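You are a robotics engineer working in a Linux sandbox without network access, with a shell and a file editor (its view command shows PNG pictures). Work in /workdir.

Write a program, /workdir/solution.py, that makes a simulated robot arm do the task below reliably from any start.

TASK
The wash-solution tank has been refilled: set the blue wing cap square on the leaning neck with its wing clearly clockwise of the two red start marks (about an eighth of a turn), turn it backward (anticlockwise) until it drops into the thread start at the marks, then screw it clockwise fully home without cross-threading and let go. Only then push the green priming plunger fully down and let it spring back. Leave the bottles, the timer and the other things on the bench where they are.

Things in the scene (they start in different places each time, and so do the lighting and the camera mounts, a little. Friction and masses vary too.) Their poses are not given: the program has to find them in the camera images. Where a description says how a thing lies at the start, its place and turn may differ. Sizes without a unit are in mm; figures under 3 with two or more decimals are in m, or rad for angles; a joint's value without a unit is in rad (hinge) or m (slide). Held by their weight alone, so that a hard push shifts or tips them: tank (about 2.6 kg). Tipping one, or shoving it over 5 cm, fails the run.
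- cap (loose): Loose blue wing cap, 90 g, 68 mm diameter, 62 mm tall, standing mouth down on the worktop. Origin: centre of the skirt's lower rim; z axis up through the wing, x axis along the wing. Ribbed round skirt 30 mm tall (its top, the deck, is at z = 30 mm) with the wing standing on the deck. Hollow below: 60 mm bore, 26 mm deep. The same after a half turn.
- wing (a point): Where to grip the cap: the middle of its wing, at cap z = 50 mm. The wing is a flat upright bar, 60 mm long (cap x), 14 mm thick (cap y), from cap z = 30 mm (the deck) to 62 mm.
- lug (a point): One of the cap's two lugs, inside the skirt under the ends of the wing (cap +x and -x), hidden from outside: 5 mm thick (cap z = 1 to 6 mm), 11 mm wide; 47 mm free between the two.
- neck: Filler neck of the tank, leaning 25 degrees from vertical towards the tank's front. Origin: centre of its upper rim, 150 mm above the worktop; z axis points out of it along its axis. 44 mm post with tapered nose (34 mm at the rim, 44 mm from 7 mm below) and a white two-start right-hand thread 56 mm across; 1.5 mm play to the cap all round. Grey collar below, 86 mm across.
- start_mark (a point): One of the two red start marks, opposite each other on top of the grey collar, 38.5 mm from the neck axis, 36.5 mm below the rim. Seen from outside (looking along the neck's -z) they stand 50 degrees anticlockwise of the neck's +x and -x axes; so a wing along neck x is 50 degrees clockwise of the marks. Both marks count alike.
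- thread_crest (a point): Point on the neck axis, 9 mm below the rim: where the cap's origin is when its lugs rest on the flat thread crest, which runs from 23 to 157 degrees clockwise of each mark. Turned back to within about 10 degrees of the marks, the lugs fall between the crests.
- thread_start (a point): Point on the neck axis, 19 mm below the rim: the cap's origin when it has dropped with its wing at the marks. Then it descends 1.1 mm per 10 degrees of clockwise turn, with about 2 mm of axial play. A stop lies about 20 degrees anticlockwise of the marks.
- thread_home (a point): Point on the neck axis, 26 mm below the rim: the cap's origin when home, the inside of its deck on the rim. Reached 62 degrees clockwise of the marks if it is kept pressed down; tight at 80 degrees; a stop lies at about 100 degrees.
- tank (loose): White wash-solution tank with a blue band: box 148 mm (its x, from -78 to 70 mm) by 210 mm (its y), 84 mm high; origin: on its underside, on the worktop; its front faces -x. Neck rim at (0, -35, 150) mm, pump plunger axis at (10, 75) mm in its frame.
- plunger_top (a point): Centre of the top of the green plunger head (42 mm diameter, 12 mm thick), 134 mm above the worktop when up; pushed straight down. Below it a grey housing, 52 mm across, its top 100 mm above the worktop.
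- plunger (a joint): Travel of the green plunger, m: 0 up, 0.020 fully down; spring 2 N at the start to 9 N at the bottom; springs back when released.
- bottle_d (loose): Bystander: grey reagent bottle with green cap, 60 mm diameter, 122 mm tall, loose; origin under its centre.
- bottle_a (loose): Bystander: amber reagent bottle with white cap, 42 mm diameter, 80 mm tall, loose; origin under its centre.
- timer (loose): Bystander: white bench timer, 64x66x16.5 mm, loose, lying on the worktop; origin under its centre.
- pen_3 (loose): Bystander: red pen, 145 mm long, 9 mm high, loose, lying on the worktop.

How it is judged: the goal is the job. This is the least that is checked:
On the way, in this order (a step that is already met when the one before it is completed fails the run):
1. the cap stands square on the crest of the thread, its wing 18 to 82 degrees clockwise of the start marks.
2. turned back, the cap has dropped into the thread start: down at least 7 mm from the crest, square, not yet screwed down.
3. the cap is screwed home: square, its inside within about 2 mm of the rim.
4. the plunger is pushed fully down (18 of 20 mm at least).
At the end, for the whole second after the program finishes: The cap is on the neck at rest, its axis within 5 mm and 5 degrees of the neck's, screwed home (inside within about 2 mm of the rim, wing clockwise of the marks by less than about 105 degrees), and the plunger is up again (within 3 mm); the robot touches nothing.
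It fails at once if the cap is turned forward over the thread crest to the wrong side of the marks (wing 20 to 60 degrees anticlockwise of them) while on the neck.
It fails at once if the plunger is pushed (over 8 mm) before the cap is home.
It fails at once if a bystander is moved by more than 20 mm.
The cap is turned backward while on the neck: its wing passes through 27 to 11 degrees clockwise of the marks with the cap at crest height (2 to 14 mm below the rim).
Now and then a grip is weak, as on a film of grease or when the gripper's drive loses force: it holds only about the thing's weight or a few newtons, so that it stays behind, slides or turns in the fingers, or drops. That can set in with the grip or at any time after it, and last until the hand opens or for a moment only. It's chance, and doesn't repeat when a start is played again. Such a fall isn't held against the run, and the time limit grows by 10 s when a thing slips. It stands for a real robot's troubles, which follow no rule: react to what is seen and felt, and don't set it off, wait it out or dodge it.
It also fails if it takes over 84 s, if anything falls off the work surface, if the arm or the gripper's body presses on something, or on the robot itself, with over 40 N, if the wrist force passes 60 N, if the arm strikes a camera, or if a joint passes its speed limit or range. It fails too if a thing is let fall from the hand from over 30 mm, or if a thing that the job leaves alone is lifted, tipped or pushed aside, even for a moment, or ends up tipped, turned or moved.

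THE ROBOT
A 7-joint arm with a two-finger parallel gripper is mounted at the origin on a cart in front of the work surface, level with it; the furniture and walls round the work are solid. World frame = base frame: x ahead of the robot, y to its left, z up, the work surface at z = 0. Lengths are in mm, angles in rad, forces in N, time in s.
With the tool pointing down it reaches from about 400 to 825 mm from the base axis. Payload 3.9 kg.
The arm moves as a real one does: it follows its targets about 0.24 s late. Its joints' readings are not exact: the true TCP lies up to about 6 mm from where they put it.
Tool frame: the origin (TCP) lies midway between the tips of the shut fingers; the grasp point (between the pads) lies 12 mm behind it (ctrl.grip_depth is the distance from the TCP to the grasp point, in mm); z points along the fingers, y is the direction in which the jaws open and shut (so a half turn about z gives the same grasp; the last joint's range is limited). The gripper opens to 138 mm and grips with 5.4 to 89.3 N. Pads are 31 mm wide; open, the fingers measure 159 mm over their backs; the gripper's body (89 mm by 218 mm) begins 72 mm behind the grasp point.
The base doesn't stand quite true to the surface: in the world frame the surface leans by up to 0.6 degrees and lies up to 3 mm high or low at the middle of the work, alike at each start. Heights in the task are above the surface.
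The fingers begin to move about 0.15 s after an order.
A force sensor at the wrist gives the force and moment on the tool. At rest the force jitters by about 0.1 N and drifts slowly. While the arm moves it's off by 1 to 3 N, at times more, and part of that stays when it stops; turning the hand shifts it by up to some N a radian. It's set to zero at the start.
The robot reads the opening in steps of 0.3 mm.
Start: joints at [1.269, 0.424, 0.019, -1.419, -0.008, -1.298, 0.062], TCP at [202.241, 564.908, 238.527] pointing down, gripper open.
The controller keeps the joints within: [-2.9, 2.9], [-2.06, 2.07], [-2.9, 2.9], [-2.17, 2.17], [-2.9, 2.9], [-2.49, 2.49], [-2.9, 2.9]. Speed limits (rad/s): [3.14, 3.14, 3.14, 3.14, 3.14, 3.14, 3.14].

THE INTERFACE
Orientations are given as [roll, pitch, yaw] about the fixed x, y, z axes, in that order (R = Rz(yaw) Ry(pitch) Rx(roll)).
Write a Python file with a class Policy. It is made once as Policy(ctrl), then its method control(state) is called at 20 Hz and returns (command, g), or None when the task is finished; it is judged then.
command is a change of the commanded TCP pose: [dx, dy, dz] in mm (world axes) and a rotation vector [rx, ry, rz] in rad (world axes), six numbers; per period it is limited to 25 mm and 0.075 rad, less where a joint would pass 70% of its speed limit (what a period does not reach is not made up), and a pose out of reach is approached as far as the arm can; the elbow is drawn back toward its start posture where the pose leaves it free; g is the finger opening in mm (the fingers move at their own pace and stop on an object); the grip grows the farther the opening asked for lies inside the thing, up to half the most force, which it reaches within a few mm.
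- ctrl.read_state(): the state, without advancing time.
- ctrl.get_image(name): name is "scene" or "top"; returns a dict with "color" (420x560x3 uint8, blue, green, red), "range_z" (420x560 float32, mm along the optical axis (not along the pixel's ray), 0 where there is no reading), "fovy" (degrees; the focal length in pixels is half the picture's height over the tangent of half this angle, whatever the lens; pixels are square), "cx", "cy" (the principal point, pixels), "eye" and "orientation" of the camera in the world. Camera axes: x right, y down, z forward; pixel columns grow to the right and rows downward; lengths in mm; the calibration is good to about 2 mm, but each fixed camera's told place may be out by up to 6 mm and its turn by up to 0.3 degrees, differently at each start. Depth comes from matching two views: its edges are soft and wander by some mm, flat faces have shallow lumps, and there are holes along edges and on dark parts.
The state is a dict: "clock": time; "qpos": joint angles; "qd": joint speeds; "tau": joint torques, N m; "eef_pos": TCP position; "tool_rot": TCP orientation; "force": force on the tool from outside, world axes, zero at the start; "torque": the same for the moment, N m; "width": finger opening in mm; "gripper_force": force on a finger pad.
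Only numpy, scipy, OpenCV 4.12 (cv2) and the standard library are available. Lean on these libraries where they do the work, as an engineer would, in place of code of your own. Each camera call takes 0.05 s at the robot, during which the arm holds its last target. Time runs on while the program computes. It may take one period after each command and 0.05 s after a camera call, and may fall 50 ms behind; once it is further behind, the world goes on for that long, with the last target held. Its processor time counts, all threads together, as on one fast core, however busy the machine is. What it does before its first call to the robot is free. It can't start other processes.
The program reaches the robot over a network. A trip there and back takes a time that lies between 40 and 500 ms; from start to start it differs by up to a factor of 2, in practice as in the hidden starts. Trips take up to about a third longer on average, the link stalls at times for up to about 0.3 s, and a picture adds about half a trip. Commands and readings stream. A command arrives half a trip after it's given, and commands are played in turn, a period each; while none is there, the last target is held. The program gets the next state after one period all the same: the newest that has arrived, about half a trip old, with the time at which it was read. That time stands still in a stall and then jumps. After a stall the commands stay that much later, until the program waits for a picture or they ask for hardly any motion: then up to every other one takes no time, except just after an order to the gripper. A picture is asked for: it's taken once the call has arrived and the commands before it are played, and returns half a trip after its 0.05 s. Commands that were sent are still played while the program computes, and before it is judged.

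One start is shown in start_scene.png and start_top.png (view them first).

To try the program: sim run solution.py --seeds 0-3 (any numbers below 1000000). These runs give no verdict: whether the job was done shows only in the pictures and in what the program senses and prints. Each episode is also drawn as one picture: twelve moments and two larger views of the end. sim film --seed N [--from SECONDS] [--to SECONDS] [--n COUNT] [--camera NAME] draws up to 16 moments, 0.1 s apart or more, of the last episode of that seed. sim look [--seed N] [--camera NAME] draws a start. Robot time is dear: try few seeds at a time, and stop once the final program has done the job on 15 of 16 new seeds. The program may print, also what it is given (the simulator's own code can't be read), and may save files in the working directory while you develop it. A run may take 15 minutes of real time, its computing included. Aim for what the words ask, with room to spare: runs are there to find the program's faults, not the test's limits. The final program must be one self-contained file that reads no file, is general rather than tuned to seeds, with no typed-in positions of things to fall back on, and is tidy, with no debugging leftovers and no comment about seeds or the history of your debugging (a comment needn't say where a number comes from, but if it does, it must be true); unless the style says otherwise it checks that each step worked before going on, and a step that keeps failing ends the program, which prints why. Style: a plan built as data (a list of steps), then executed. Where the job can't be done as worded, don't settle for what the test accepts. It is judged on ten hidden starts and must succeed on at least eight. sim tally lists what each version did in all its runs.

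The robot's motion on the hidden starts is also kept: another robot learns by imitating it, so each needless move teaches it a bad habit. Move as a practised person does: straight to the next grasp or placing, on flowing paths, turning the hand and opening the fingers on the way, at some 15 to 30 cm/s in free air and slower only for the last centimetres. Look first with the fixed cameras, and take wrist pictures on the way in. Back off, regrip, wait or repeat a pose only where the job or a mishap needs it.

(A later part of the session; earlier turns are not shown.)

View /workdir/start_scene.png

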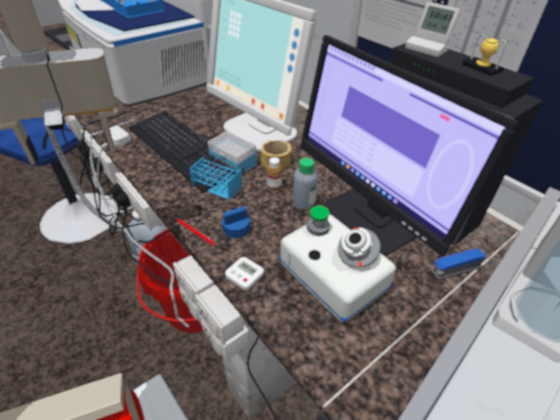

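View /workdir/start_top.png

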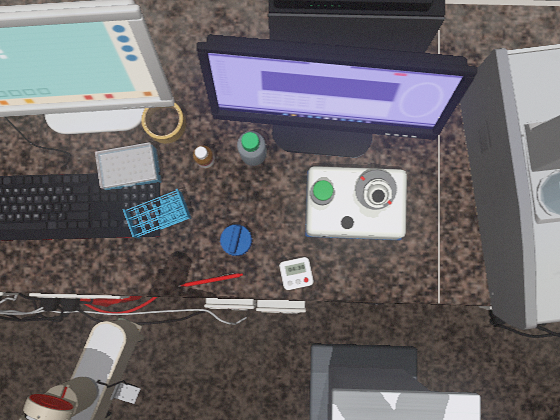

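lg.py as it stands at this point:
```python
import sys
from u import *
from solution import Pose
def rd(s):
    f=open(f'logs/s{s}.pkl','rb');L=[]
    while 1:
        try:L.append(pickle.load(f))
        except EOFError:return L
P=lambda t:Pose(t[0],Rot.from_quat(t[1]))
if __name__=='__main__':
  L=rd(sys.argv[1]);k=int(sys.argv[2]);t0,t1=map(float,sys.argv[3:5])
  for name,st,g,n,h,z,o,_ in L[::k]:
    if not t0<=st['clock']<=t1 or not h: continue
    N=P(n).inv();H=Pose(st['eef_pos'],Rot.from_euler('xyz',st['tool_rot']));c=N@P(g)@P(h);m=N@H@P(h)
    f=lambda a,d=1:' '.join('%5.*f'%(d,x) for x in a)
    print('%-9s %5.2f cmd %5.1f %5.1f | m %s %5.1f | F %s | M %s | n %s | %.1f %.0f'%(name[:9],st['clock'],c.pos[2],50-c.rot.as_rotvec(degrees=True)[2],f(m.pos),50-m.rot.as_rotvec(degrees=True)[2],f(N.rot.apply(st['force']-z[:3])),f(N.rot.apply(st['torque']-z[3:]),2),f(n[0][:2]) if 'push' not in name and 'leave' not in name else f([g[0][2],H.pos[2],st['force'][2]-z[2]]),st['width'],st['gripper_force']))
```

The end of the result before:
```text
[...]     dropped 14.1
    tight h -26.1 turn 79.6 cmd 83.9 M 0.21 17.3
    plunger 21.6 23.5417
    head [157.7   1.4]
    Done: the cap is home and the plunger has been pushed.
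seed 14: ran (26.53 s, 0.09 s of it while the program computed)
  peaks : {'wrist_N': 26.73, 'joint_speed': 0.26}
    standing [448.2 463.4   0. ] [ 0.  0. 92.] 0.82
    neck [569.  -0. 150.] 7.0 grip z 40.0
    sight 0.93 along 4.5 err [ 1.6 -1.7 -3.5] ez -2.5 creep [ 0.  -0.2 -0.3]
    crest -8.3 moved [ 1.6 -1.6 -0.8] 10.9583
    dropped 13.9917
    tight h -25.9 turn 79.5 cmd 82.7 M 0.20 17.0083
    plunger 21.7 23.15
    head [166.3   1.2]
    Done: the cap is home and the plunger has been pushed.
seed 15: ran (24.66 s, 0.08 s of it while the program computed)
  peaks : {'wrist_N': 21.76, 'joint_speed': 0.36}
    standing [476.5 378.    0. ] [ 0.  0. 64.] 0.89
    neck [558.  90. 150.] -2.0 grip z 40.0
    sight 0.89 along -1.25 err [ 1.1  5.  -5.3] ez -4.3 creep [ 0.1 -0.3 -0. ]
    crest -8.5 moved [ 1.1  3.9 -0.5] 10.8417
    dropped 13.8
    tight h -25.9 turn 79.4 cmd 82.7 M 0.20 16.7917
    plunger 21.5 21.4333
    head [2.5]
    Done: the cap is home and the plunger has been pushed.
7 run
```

```bash
cd /workdir; grep drawn out.txt; cat > wl.py <<'E'
from lg import *
L=rd(sys.argv[1]);k=int(sys.argv[2]);t0,t1=map(float,sys.argv[3:5])
for name,st,g,n,h,z,o,_ in L[::k]:
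    if t0<=st['clock']<=t1: print(name,'%.2f'%st['clock'],g[0].round(1),st['eef_pos'].round(1),(st['force']-z[:3]).round(1),'%.1f %.1f'%(st['width'],st['gripper_force']),o)
E
python3 wl.py 9 4 3.6 13.5; python3 wl.py 13 4 17 27; python3 lg.py 13 5 9 18.2;  sim film --seed 13 --from 10 --to 25 --n 12 --camera top
```

```text
seed 9 drawn, picture: /workdir/pics/film_28_9.png
seed 10 drawn, picture: /workdir/pics/film_28_10.png
seed 11 drawn, picture: /workdir/pics/film_28_11.png
seed 12 drawn, picture: /workdir/pics/film_28_12.png
seed 13 drawn, picture: /workdir/pics/film_28_13.png
seed 14 drawn, picture: /workdir/pics/film_28_14.png
seed 15 drawn, picture: /workdir/pics/film_28_15.png
grip 3.63 [496.3 433.1  40. ] [499.6 431.9  56.1] [-0.5 -0.3 -0.4] 50.0 0.0 0.0
grip 3.83 [496.3 433.1  40. ] [498.1 431.5  44.8] [-0.4 -0.7 -0.8] 50.0 0.0 0.0
grip 4.03 [496.3 433.1  40. ] [497.6 431.3  41.1] [-0.4  0.1 -0.2] 37.2 0.0 0.0
carry 4.24 [496.3 433.   42.2] [497.9 431.3  40. ] [-1.6 -0.8  8.8] 13.8 44.4 0.0
carry 4.44 [496.3 430.2  58.1] [497.9 431.2  39.9] [-1.8 -0.7 14.6] 13.8 44.5 0.0
carry 4.60 [496.4 422.7  80.6] [497.4 431.1  36.4] [-1.7 -1.2  5.9] 13.8 44.7 0.0
carry 4.83 [496.4 421.7  84. ] [496.3 429.9  40.5] [-0.5 -0.1 -2.3] 13.8 44.6 0.0
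carry 5.03 [496.4 425.1  81.8] [497.1 426.5  59.9] [ 0.2 -0.9 -1.8] 13.8 44.6 0.0
carry 5.22 [496.3 429.3  74.3] [498.2 422.   78.7] [-0.1 -0.4 -1. ] 13.8 44.6 0.0
carry 5.42 [496.3 432.9  65.6] [497.9 420.9  83.4] [-0.  -0.6 -1.3] 13.8 44.6 0.0
carry 5.64 [496.3 433.1  60.6] [496.4 422.9  82.5] [-0.7 -0.6 -1.5] 13.8 44.6 0.0
carry 5.84 [496.3 433.1  60. ] [495.4 425.9  75.5] [-0.8 -0.4 -1.9] 13.8 44.6 0.0
carry 6.03 [496.3 433.1  60. ] [496.2 429.2  66.4] [ 0.2  0.2 -1.3] 13.8 44.6 0.0
carry 6.24 [496.3 433.1  60. ] [497.4 430.8  62. ] [-0.4 -0.5 -1.6] 13.8 44.6 0.0
carry 6.43 [496.3 433.1  59.5] [498.1 431.6  61.3] [0.2 0.  0.1] 13.8 44.6 0.0
carry 6.62 [496.3 433.1  58.5] [498.6 432.1  61. ] [-0.   0.2  0.1] 13.8 44.6 0.0
carry 6.83 [496.3 433.1  57.5] [498.9 432.5  60.7] [0.1 0.1 0.1] 13.8 44.6 0.0
carry 7.03 [496.3 433.1  56.5] [498.  431.6  59.1] [-0.4 -0.2 -0.2] 13.8 44.6 0.0
carry 7.24 [496.3 433.1  55.5] [497.5 431.1  57.8] [ 0.   0.2 -0.1] 13.8 44.6 0.0
carry 7.44 [496.3 433.1  54.5] [497.3 431.   56.9] [-0.1  0.1  0.1] 13.8 44.6 0.0
carry 7.62 [496.3 433.1  53.5] [497.3 430.9  56.1] [-0.   0.1  0.3] 13.8 44.6 0.0
carry 7.84 [496.3 433.1  52.5] [497.3 431.   55.3] [0.2 0.2 0.1] 13.8 44.6 0.0
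carry 8.04 [496.3 433.1  51.5] [497.4 431.   54.6] [0.2 0.1 0.1] 13.8 44.6 0.0
carry 8.24 [496.3 433.1  50.5] [497.5 431.1  53.9] [0.1 0.3 0.2] 13.8 44.6 0.0
carry 8.43 [496.3 433.1  49.5] [497.5 431.2  53.3] [-0.2  0.   0. ] 13.8 44.6 0.0
carry 8.60 [496.3 433.1  48.5] [497.6 431.2  52.8] [-0.2  0.3  0.2] 13.8 44.6 0.0
carry 8.82 [496.3 433.1  47.5] [497.7 431.3  52.2] [-0.1  0.3  0.2] 13.8 44.6 0.0
carry 9.04 [496.3 433.1  46.5] [497.8 431.4  51.6] [ 0.  0. -0.] 13.8 44.6 0.0
carry 9.22 [496.3 433.1  45.5] [497.9 431.5  51.2] [0.1 0.2 0.6] 13.8 44.6 0.0
carry 9.44 [496.3 433.1  44.5] [497.7 431.3  49.1] [-0.2 -0.1 -0. ] 13.8 44.6 0.0
carry 9.64 [496.3 433.1  43.5] [497.5 431.1  47.3] [-0.1  0.1  0.4] 13.8 44.6 0.0
carry 9.82 [496.3 433.1  42.5] [497.5 431.1  46.1] [-0.   0.1  0.6] 13.8 44.6 0.0
carry 10.04 [496.3 433.1  41.5] [497.5 431.1  44.9] [-0.1  0.2  0.3] 13.8 44.6 0.0
carry 10.24 [496.3 433.1  40.5] [497.5 431.1  43.9] [0.1 0.1 0.3] 13.8 44.6 0.0
carry 10.44 [496.3 433.1  40. ] [497.5 431.1  42.9] [0.1 0.2 0.3] 13.8 44.6 30.0
carry 10.63 [496.3 433.1  40. ] [497.5 431.1  42. ] [0.  0.1 0.1] 13.8 44.6 30.0
carry 10.82 [496.3 433.1  40. ] [497.5 431.1  41. ] [0.1 0.2 0.4] 13.8 44.6 30.0
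carry 11.04 [496.3 433.1  42.2] [497.7 431.2  40.9] [-0.1  0.2  1.2] 29.3 0.0 30.0
carry 11.24 [496.2 433.1  58.5] [497.8 431.4  40.9] [0.1 0.1 1.6] 30.1 0.0 30.0
carry 11.42 [495.8 433.3  95.3] [497.3 431.   40.4] [-0.  -0.   1.6] 30.1 0.0 30.0
carry 11.64 [493.5 434.3 148.4] [495.6 429.4  40.4] [-0.5  0.   0.9] 30.1 0.0 30.0
carry 11.84 [483.7 438.8 202.9] [493.  427.   57.4] [-0.6 -0.4  0.8] 30.1 0.0 30.0
carry 12.03 [457.9 450.5 244.6] [495.8 430.6  95.9] [-0.2 -0.6  1.5] 30.1 0.0 30.0
carry 12.20 [416.  469.4 265.6] [494.2 432.1 137.7] [ 0.  -0.8  0.6] 30.1 0.0 30.0
carry 12.44 [365.4 492.4 267.3] [482.7 438.2 199.9] [-0.6  1.2  3.5] 30.1 0.0 30.0
carry 12.64 [315.  515.2 260.5] [466.  443.7 232.5] [1.3 0.5 1.4] 30.1 0.0 30.0
carry 12.80 [270.1 535.6 252.2] [441.9 455.8 254.9] [-0.1 -0.5  0.8] 30.1 0.0 30.0
carry 13.00 [235.3 551.3 245.2] [397.8 479.1 268.4] [1.4 0.8 2.6] 30.1 0.0 30.0
carry 13.23 [213.6 561.2 240.7] [339.2 505.7 265.6] [ 0.2 -1.7  2.1] 30.1 0.0 30.0
carry 13.43 [203.7 565.6 238.6] [294.1 526.5 258.7] [-0.4  0.3  2. ] 30.1 0.0 30.0
screw 17.03 [576.4   0.6 164.3] [575.4   2.2 164.2] [-0.7  0.2 -0.2] 13.8 44.5 0.0
screw 17.25 [576.4   0.5 164.2] [575.5   2.2 164.2] [-1.   0.2 -1.5] 13.8 44.5 0.0
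let go 17.44 [576.4   0.5 164.2] [575.6   2.1 164.2] [-1.   1.7 -2.1] 13.8 44.5 30.0
let go 17.65 [576.4   0.5 164.2] [575.6   1.9 164.1] [-5.2  3.   3.3] 13.8 44.6 30.0
let go 17.85 [576.4   0.5 164.2] [575.6   1.8 164.1] [-8.2  3.2  6.4] 13.8 44.6 30.0
push plunger 18.04 [576.1   0.5 164.9] [577.6  -2.7 164.9] [ 0.4 -0.4  1.2] 28.3 0.0 30.0
push plunger 18.25 [572.    1.4 174.9] [578.1  -3.9 165.1] [0.1 0.1 0.4] 30.1 0.0 30.0
push plunger 18.44 [566.1  11.3 196.6] [578.9   0.7 166.7] [0.1 0.5 0.5] 30.1 0.0 30.0
push plunger 18.63 [563.9  36.1 219.6] [578.6   2.5 167. ] [ 0.1 -0.1  0.6] 30.1 0.0 0.0
push plunger 18.83 [569.5  70.8 223.2] [576.5   1.3 169.9] [ 0.4 -0.3  0.4] 30.1 0.0 0.0
push plunger 19.04 [576.7  98.1 202.3] [565.7   2.8 179.3] [-0.7 -1.2 -0.5] 30.1 0.0 0.0
push plunger 19.25 [580.5 110.7 169.8] [561.3  19.6 201.4] [-0.6 -0.5  1.5] 25.5 0.0 0.0
push plunger 19.44 [581.3 113.1 142.4] [563.2  44.2 220.2] [ 0.6 -0.4  2.1] 0.8 0.0 0.0
push plunger 19.65 [581.4 113.2 128.5] [569.6  76.  216. ] [ 0.  -0.7  1.9] 0.5 0.0 0.0
push plunger 19.85 [581.4 113.2 124.2] [574.5 102.7 192.3] [0.8 1.6 0.8] 0.5 0.0 0.0
push plunger 20.03 [581.4 113.2 123.4] [579.8 111.1 166.4] [-0.   0.7  0.1] 0.5 0.0 0.0
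push plunger 20.24 [581.4 113.2 122.6] [582.8 114.6 142.8] [0.3 0.3 0.3] 0.5 0.0 0.0
push plunger 20.45 [581.4 113.2 121.8] [582.6 114.2 130.7] [-0.   0.8  4.2] 0.5 1.9 0.0
push plunger 20.62 [581.4 113.2 121. ] [582.6 114.1 127.1] [-0.5  1.4  5.4] 0.5 2.5 0.0
push plunger 20.84 [581.4 113.2 120.2] [582.6 114.1 125.4] [-0.2  1.7  6.2] 0.5 2.8 0.0
push plunger 21.02 [581.4 113.2 119.4] [582.6 114.1 124.5] [-0.3  1.6  6.5] 0.5 3.0 0.0
push plunger 21.23 [581.4 113.2 118.6] [582.6 114.1 123.6] [-0.5  1.9  6.9] 0.5 3.1 0.0
push plunger 21.44 [581.4 113.2 117.8] [582.6 114.1 122.7] [-0.5  1.9  7.4] 0.5 3.3 0.0
push plunger 21.51 [581.4 113.2 117. ] [582.6 114.1 122.4] [-0.5  1.9  7.4] 0.5 3.3 0.0
push plunger 21.85 [581.4 113.2 116.2] [582.6 114.1 121.1] [-0.7  1.9  8. ] 0.5 3.6 0.0
push plunger 22.05 [581.4 113.2 115.4] [582.6 114.1 120.4] [-0.7  2.1  8.3] 0.5 3.7 0.0
push plunger 22.24 [581.4 113.2 114.6] [582.6 114.1 119.8] [-0.7  1.9  8.6] 0.5 3.8 0.0
push plunger 22.43 [581.4 113.2 113.8] [582.6 114.1 119.2] [-0.9  2.2  8.8] 0.5 3.9 0.0
push plunger 22.65 [581.4 113.2 113. ] [582.6 114.1 118.5] [-1.2  1.8  8.7] 0.5 4.0 0.0
push plunger 22.85 [581.4 113.2 112.2] [582.7 114.1 117.9] [-1.1  2.2  9.2] 0.5 4.1 0.0
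push plunger 23.03 [581.4 113.2 111.4] [582.7 114.1 117.4] [-1.3  2.3  9.2] 0.5 4.2 0.0
push plunger 23.25 [581.4 113.2 110.6] [582.7 114.1 116.6] [-1.7  2.   9.3] 0.5 4.3 0.0
push plunger 23.44 [581.4 113.2 109.8] [582.7 114.1 116.3] [-2.9  2.2 13. ] 0.5 6.2 0.0
release plunger 23.64 [581.4 113.2 111.5] [582.8 114.2 116.2] [-4.3  2.5 16.7] 0.5 8.0 0.0
release plunger 23.71 [581.4 113.2 122.9] [582.8 114.2 116.1] [-4.9  2.3 17.8] 0.5 8.6 0.0
release plunger 24.04 [581.4 113.2 142.2] [582.9 114.2 115.9] [-7.7  2.8 23.5] 0.5 11.4 0.0
release plunger 24.23 [581.4 113.2 160.2] [582.9 114.2 115.9] [-8.8  2.9 25.9] 0.5 12.8 0.0
release plunger 24.43 [581.4 113.2 168.2] [582.8 114.2 115.8] [-6.9  3.  25.6] 0.5 12.7 0.0
release plunger 24.63 [581.4 113.2 169.6] [582.5 114.1 120.3] [2.4 2.2 7.1] 0.5 3.6 0.0
release plunger 24.85 [581.4 113.2 169.6] [579.6 112.4 138. ] [1.5 0.8 1.5] 0.5 0.0 0.0
line up    9.09 cmd  -4.9  50.0 | m  -3.2  -0.5  12.9  49.7 | F  -0.4  -0.1  -0.2 | M -0.03  0.04 -0.00 | n 579.5   2.8 | 13.8 45
seat       9.34 cmd  -6.0  50.0 | m  -1.4  -0.2   6.2  49.9 | F  -0.6  -0.3  -0.2 | M -0.00 -0.02  0.02 | n 579.5   2.8 | 13.8 45
seat       9.59 cmd  -7.3  50.0 | m  -0.7  -0.1  -2.0  50.0 | F  -0.1   0.1  -0.1 | M -0.01 -0.00  0.01 | n 579.5   2.8 | 13.8 45
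seat       9.85 cmd  -8.5  50.0 | m   0.4  -0.0  -4.7  50.0 | F   0.2   0.0   0.1 | M -0.02  0.02  0.01 | n 579.5   2.8 | 13.8 45
seat      10.09 cmd  -8.5  50.0 | m   1.2   0.2  -5.8  50.0 | F   0.1   0.1  -0.1 | M -0.01  0.00  0.01 | n 579.5   2.8 | 13.8 45
seat      10.34 cmd  -9.2  50.0 | m   2.0   0.5  -6.8  50.1 | F  -0.1   0.2   0.1 | M -0.00  0.01 -0.00 | n 579.5   2.8 | 13.8 45
seat      10.60 cmd  -9.8  50.0 | m   1.3   0.1  -7.5  50.0 | F  -0.3  -0.4  -0.2 | M -0.01  0.04  0.01 | n 579.5   2.8 | 13.8 45
seat      10.84 cmd -10.2  50.0 | m   0.7   0.1  -8.0  50.0 | F  -0.1   0.2   1.2 | M  0.03  0.07  0.01 | n 579.5   2.8 | 13.8 45
seat      11.10 cmd  -9.5  50.0 | m   0.7   0.0  -8.3  50.0 | F  -0.7   0.5   5.9 | M  0.10  0.24  0.01 | n 579.5   2.8 | 13.8 45
turn back 11.35 cmd  -9.6  46.6 | m   0.8   0.0  -9.1  50.0 | F  -1.3   0.8  10.8 | M  0.14  0.45  0.00 | n 579.2   2.8 | 13.8 45
turn back 11.57 cmd  -9.6  37.9 | m   0.8   0.0  -9.2  50.0 | F  -1.8   0.8  13.4 | M  0.16  0.54  0.00 | n 579.2   2.8 | 13.8 45
turn back 11.83 cmd  -9.6  29.2 | m   1.0  -0.1  -9.4  48.2 | F  -1.7   0.8  18.8 | M  0.18  0.57 -0.12 | n 579.2   2.8 | 13.8 45
turn back 12.07 cmd  -9.6  20.5 | m   1.7   0.1  -9.4  41.7 | F  -0.5   0.6  17.0 | M  0.21  0.26 -0.10 | n 579.2   2.8 | 13.8 45
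turn back 12.32 cmd  -9.6  11.8 | m   1.8   2.6  -9.5  32.8 | F  -0.4   1.0  17.6 | M  0.08  0.32 -0.17 | n 579.2   2.8 | 13.8 45
turn back 12.59 cmd -10.8   4.6 | m   1.5   2.8  -9.6  23.5 | F  -0.5   0.9  16.9 | M  0.15  0.38 -0.14 | n 579.2   2.8 | 13.8 45
turn back 12.85 cmd -11.4   0.8 | m   0.7   2.9  -9.8  14.5 | F  -0.5   1.4  16.9 | M -0.03  0.64 -0.14 | n 579.2   2.8 | 13.8 45
turn back 13.07 cmd -13.5  -0.0 | m  -1.1   1.5 -12.1   7.3 | F  -0.7  -0.7   0.8 | M -0.01  0.11  0.02 | n 579.2   2.8 | 13.8 45
turn back 13.35 cmd -18.5  -0.0 | m  -1.4   0.5 -13.4   2.0 | F   0.0  -0.1  -0.1 | M  0.01 -0.03  0.03 | n 579.2   2.8 | 13.8 45
turn back 13.51 cmd -19.3  -0.0 | m  -0.6   0.3 -12.7   0.6 | F  -0.4  -0.5   0.3 | M  0.00  0.00  0.03 | n 579.2   2.8 | 13.8 45
turn back 13.84 cmd -19.3  -0.0 | m   2.1   0.4 -13.5  -0.1 | F  -0.5  -0.3   0.1 | M  0.01  0.12  0.02 | n 579.2   2.8 | 13.8 45
screw     14.10 cmd -19.1   0.5 | m   1.2   0.6 -17.0  -0.0 | F  -0.7  -0.3  -0.0 | M -0.01  0.03  0.02 | n 579.2   2.8 | 13.8 45
screw     14.33 cmd -19.8   6.4 | m   0.2   0.2 -18.3  -0.0 | F  -0.4  -0.4  -0.4 | M  0.00  0.00  0.02 | n 579.2   2.8 | 13.8 45
screw     14.59 cmd -21.1  17.6 | m  -0.5   0.1 -18.7   0.0 | F  -0.1  -0.1  -0.8 | M  0.01 -0.01  0.02 | n 579.2   2.8 | 13.8 45
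screw     14.85 cmd -22.4  28.9 | m  -1.5   0.1 -18.9   1.3 | F  -0.3  -0.3   0.6 | M  0.04 -0.03  0.02 | n 579.2   2.8 | 13.8 45
screw     15.07 cmd -23.6  40.1 | m  -1.7   1.2 -19.4   6.3 | F   0.6  -0.6   2.9 | M -0.01 -0.31  0.02 | n 579.2   2.8 | 13.8 45
screw     15.33 cmd -24.9  51.4 | m  -1.6   1.4 -20.7  17.1 | F   1.2   0.0   3.6 | M  0.08 -0.34  0.02 | n 579.2   2.8 | 13.8 45
screw     15.59 cmd -26.1  62.6 | m  -1.5   1.4 -22.0  28.6 | F   1.0  -0.0   2.6 | M  0.03 -0.37  0.02 | n 579.2   2.8 | 13.8 45
screw     15.84 cmd -26.2  72.1 | m  -1.6   1.3 -23.4  39.8 | F   1.0   0.1   3.0 | M -0.03 -0.30  0.02 | n 579.2   2.8 | 13.8 45
screw     16.09 cmd -26.3  76.5 | m  -1.5   1.1 -24.8  51.1 | F   0.7  -0.3   2.0 | M -0.05 -0.22  0.02 | n 579.2   2.8 | 13.8 45
screw     16.33 cmd -26.3  78.5 | m  -1.6   0.9 -26.1  61.9 | F   0.5  -0.0   1.4 | M -0.05 -0.12  0.02 | n 579.2   2.8 | 13.8 45
screw     16.60 cmd -26.3  80.0 | m  -1.5   0.7 -26.1  71.2 | F  -0.0  -0.1   3.5 | M -0.04  0.03  0.02 | n 579.2   2.8 | 13.8 45
screw     16.82 cmd -26.3  81.5 | m  -1.5   0.9 -26.1  75.6 | F  -0.4   0.3   2.2 | M  0.08  0.13  0.04 | n 579.2   2.8 | 13.8 45
screw     17.09 cmd -26.3  83.0 | m  -1.0   1.5 -26.0  78.2 | F  -1.1   0.2  -0.3 | M  0.08  0.28  0.11 | n 579.2   2.8 | 13.8 45
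let go    17.35 cmd -26.4  83.9 | m  -0.9   1.6 -26.1  79.9 | F  -1.2  -0.0  -1.8 | M  0.09  0.42  0.22 | n 579.2   2.8 | 13.8 45
let go    17.60 cmd -26.4  83.9 | m  -0.9   1.4 -26.1  81.5 | F  -2.8   2.9   3.4 | M  0.90  0.70  0.33 | n 579.2   2.8 | 13.8 45
let go    17.85 cmd -26.4  83.9 | m  -0.9   1.3 -26.2  82.8 | F  -4.5   3.7   9.2 | M  1.19  0.96  0.46 | n 579.2   2.8 | 13.8 45
push plun 18.06 cmd -24.3  83.9 | m   1.0  -3.9 -26.4  84.1 | F   0.8  -0.2   0.5 | M -0.02 -0.07  0.00 | n 166.1 164.7   0.8 | 28.8 0
picture: /workdir/pics/part_0_13.png
```

View /workdir/pics/part_0_13.png

```bash
cd /workdir; python3 wl.py 9 1 4 4.9; cat > w3.py <<'E'
from lg import *
for s in sys.argv[1:]:
    L=rd(s);k=[l[0] for l in L].index('carry');W=L[k-6:k+18]
    print(s,'Fz',' '.join('%.0f'%l[1]['force'][2] for l in W),'\n   G',' '.join('%.0f'%l[1]['gripper_force'] for l in W),'\n   z',' '.join('%.0f'%l[1]['eef_pos'][2] for l in W))
    print('   mingrip',{n:round(min(l[1]['gripper_force'] for l in L if l[0]==n),1) for n in('carry','seat','turn back','screw')},'maxF',{n:round(float(max(np.linalg.norm(l[1]['force']) for l in L if l[0]==n))) for n in dict.fromkeys(l[0] for l in L)})
E
python3 w3.py 9 10 11 12 13 14 15
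```

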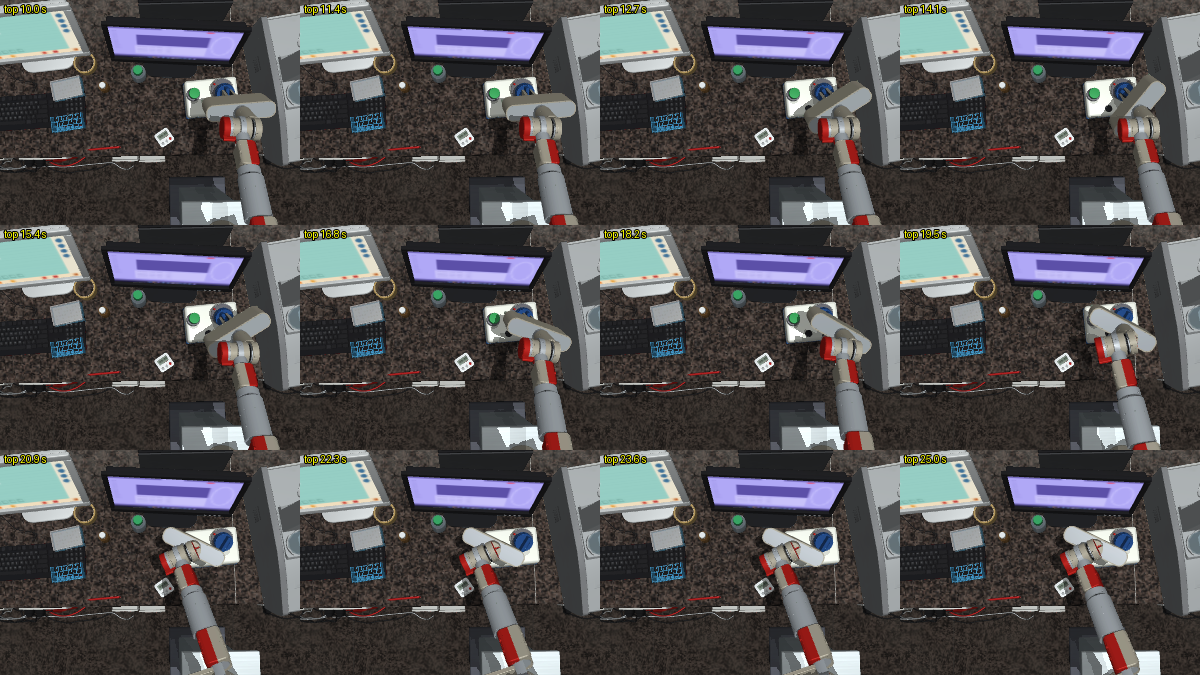

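```text
grip 4.03 [496.3 433.1  40. ] [497.6 431.3  41.1] [-0.4  0.1 -0.2] 37.2 0.0 0.0
grip 4.09 [496.3 433.1  40. ] [497.4 431.1  40.3] [ 0.4  1.1 -0.3] 22.7 1.6 0.0
carry 4.13 [496.3 433.1  40.2] [496.9 430.5  40. ] [-2.2 -2.   4.3] 13.8 44.5 0.0
carry 4.17 [496.3 433.1  40.8] [497.7 431.2  40.2] [-0.7 -0.2  1.5] 13.8 44.4 0.0
carry 4.24 [496.3 433.   42.2] [497.9 431.3  40. ] [-1.6 -0.8  8.8] 13.8 44.4 0.0
carry 4.27 [496.3 432.8  44.4] [497.9 431.2  40. ] [-1.6 -0.6 11. ] 13.8 44.5 0.0
carry 4.32 [496.3 432.4  47.7] [497.9 431.2  39.9] [-1.9 -0.6 13.1] 13.8 44.5 0.0
carry 4.37 [496.3 431.5  52.3] [497.9 431.2  39.9] [-1.8 -0.6 14.4] 13.8 44.5 0.0
carry 4.44 [496.3 430.2  58.1] [497.9 431.2  39.9] [-1.8 -0.7 14.6] 13.8 44.5 0.0
carry 4.47 [496.3 428.1  65. ] [497.9 431.2  39.9] [-1.9 -0.6 14.7] 13.8 44.5 0.0
carry 4.53 [496.3 425.4  73. ] [497.9 431.2  39.9] [-1.9 -0.7 14.8] 13.8 44.5 0.0
carry 4.58 [496.4 423.7  77.8] [498.1 431.4  37.5] [1.1 1.1 0.1] 14.0 11.9 0.0
carry 4.60 [496.4 422.7  80.6] [497.4 431.1  36.4] [-1.7 -1.2  5.9] 13.8 44.7 0.0
carry 4.65 [496.4 422.1  82.4] [497.2 430.6  37.3] [-0.4 -1.1  1. ] 13.8 44.6 0.0
carry 4.73 [496.4 421.8  83.4] [497.2 430.5  36.9] [ 0.6 -0.2 -2.2] 13.8 44.6 0.0
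carry 4.78 [496.4 421.5  84. ] [496.7 430.3  38.2] [-0.6 -0.6 -2.1] 13.8 44.6 0.0
carry 4.83 [496.4 421.7  84. ] [496.3 429.9  40.5] [-0.5 -0.1 -2.3] 13.8 44.6 0.0
carry 4.89 [496.4 422.1  84. ] [496.3 429.2  44.8] [-0.2  0.6 -1.5] 13.8 44.6 0.0
9 Fz -1 -0 -0 -0 -0 -0 4 2 9 11 13 14 15 15 15 0 6 1 -2 -2 -2 -1 -2 -2 
   G 0 0 0 0 0 2 44 44 44 44 44 44 44 44 44 12 45 45 45 45 45 45 45 45 
   z 45 43 43 42 41 40 40 40 40 40 40 40 40 40 40 38 36 37 37 38 41 45 48 53
   mingrip {'carry': 0.0, 'seat': 44.5, 'turn back': 44.5, 'screw': 44.5} maxF {'reach': 3, 'grip': 2, 'carry': 17, 'line up': 2, 'seat': 8, 'turn back': 22, 'screw': 10, 'let go': 5, 'push plunger': 12, 'release plunger': 25}
10 Fz -0 0 -0 -0 -0 -0 1 2 2 2 3 3 4 4 4 5 5 4 4 4 4 4 4 4 
   G 0 0 0 0 0 0 45 45 45 45 45 45 45 45 45 45 45 45 45 45 45 45 45 45 
   z 46 44 43 42 42 41 41 41 41 41 41 41 41 41 41 41 41 41 41 41 41 41 41 41
   mingrip {'carry': 44.6, 'seat': 44.6, 'turn back': 44.6, 'screw': 44.6} maxF {'reach': 3, 'grip': 1, 'carry': 5, 'line up': 2, 'seat': 12, 'turn back': 22, 'screw': 10, 'let go': 7, 'push plunger': 14, 'release plunger': 21}
11 Fz -0 0 0 0 0 0 0 2 3 4 5 6 7 7 8 9 9 10 10 11 11 11 5 -1 
   G 0 0 0 0 0 0 45 45 45 45 45 45 45 45 45 45 45 45 45 45 45 45 45 45 
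   z 56 48 47 47 46 46 46 46 46 46 46 46 46 46 46 46 46 46 46 46 46 46 46 46
   mingrip {'carry': 44.5, 'seat': 44.5, 'turn back': 44.5, 'screw': 44.5} maxF {'reach': 3, 'grip': 2, 'carry': 11, 'line up': 2, 'seat': 9, 'turn back': 22, 'screw': 9, 'let go': 7, 'push plunger': 13, 'release plunger': 22}
12 Fz -0 -1 -0 -0 0 0 4 8 9 10 14 14 14 14 14 14 13 13 11 7 2 -2 -2 -2 
   G 0 0 0 0 0 0 44 44 44 44 44 44 44 44 44 44 44 44 44 44 44 44 44 44 
   z 43 43 42 41 40 40 40 40 40 40 40 40 40 40 40 40 40 40 40 40 40 40 41 47
   mingrip {'carry': 44.3, 'seat': 44.3, 'turn back': 44.3, 'screw': 44.4} maxF {'reach': 3, 'grip': 1, 'carry': 14, 'line up': 2, 'seat': 9, 'turn back': 21, 'screw': 13, 'let go': 5, 'push plunger': 12, 'release plunger': 21}
13 Fz -0 -0 0 0 0 0 0 5 6 7 9 11 12 15 16 17 17 15 14 9 4 -2 -2 -2 
   G 0 0 0 0 0 0 45 45 45 45 45 45 45 45 45 45 45 45 45 45 45 45 45 45 
   z 44 43 42 42 41 41 41 41 41 41 41 41 41 41 41 41 41 41 41 41 41 41 46 52
   mingrip {'carry': 44.5, 'seat': 44.5, 'turn back': 44.5, 'screw': 44.5} maxF {'reach': 4, 'grip': 2, 'carry': 17, 'line up': 1, 'seat': 6, 'turn back': 20, 'screw': 3, 'let go': 10, 'push plunger': 14, 'release plunger': 28}
14 Fz -0 -0 0 -0 -1 -0 1 1 1 2 2 2 3 3 2 2 2 2 2 -1 -2 -2 -1 -2 
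   G 0 0 0 0 0 0 45 45 45 45 45 45 45 45 45 45 45 45 45 45 45 45 45 45 
   z 44 43 42 42 41 41 41 41 41 41 41 41 41 41 41 41 41 41 41 41 42 46 52 60
   mingrip {'carry': 44.6, 'seat': 44.6, 'turn back': 44.6, 'screw': 44.6} maxF {'reach': 4, 'grip': 1, 'carry': 3, 'line up': 1, 'seat': 8, 'turn back': 11, 'screw': 6, 'let go': 7, 'push plunger': 14, 'release plunger': 27}
15 Fz -0 -0 0 0 -0 0 -0 2 3 3 4 5 5 6 7 7 7 8 8 4 -2 -2 -2 -2 
   G 0 0 0 0 0 0 45 45 45 45 45 45 45 45 45 45 45 45 45 45 45 45 45 45 
   z 44 43 42 42 41 41 41 41 41 41 41 41 41 41 41 41 41 41 41 41 41 44 49 56
   mingrip {'carry': 44.6, 'seat': 44.6, 'turn back': 44.6, 'screw': 44.6} maxF {'reach': 3, 'grip': 1, 'carry': 8, 'line up': 1, 'seat': 13, 'turn back': 23, 'screw': 6, 'let go': 3, 'push plunger': 13, 'release plunger': 19}
```

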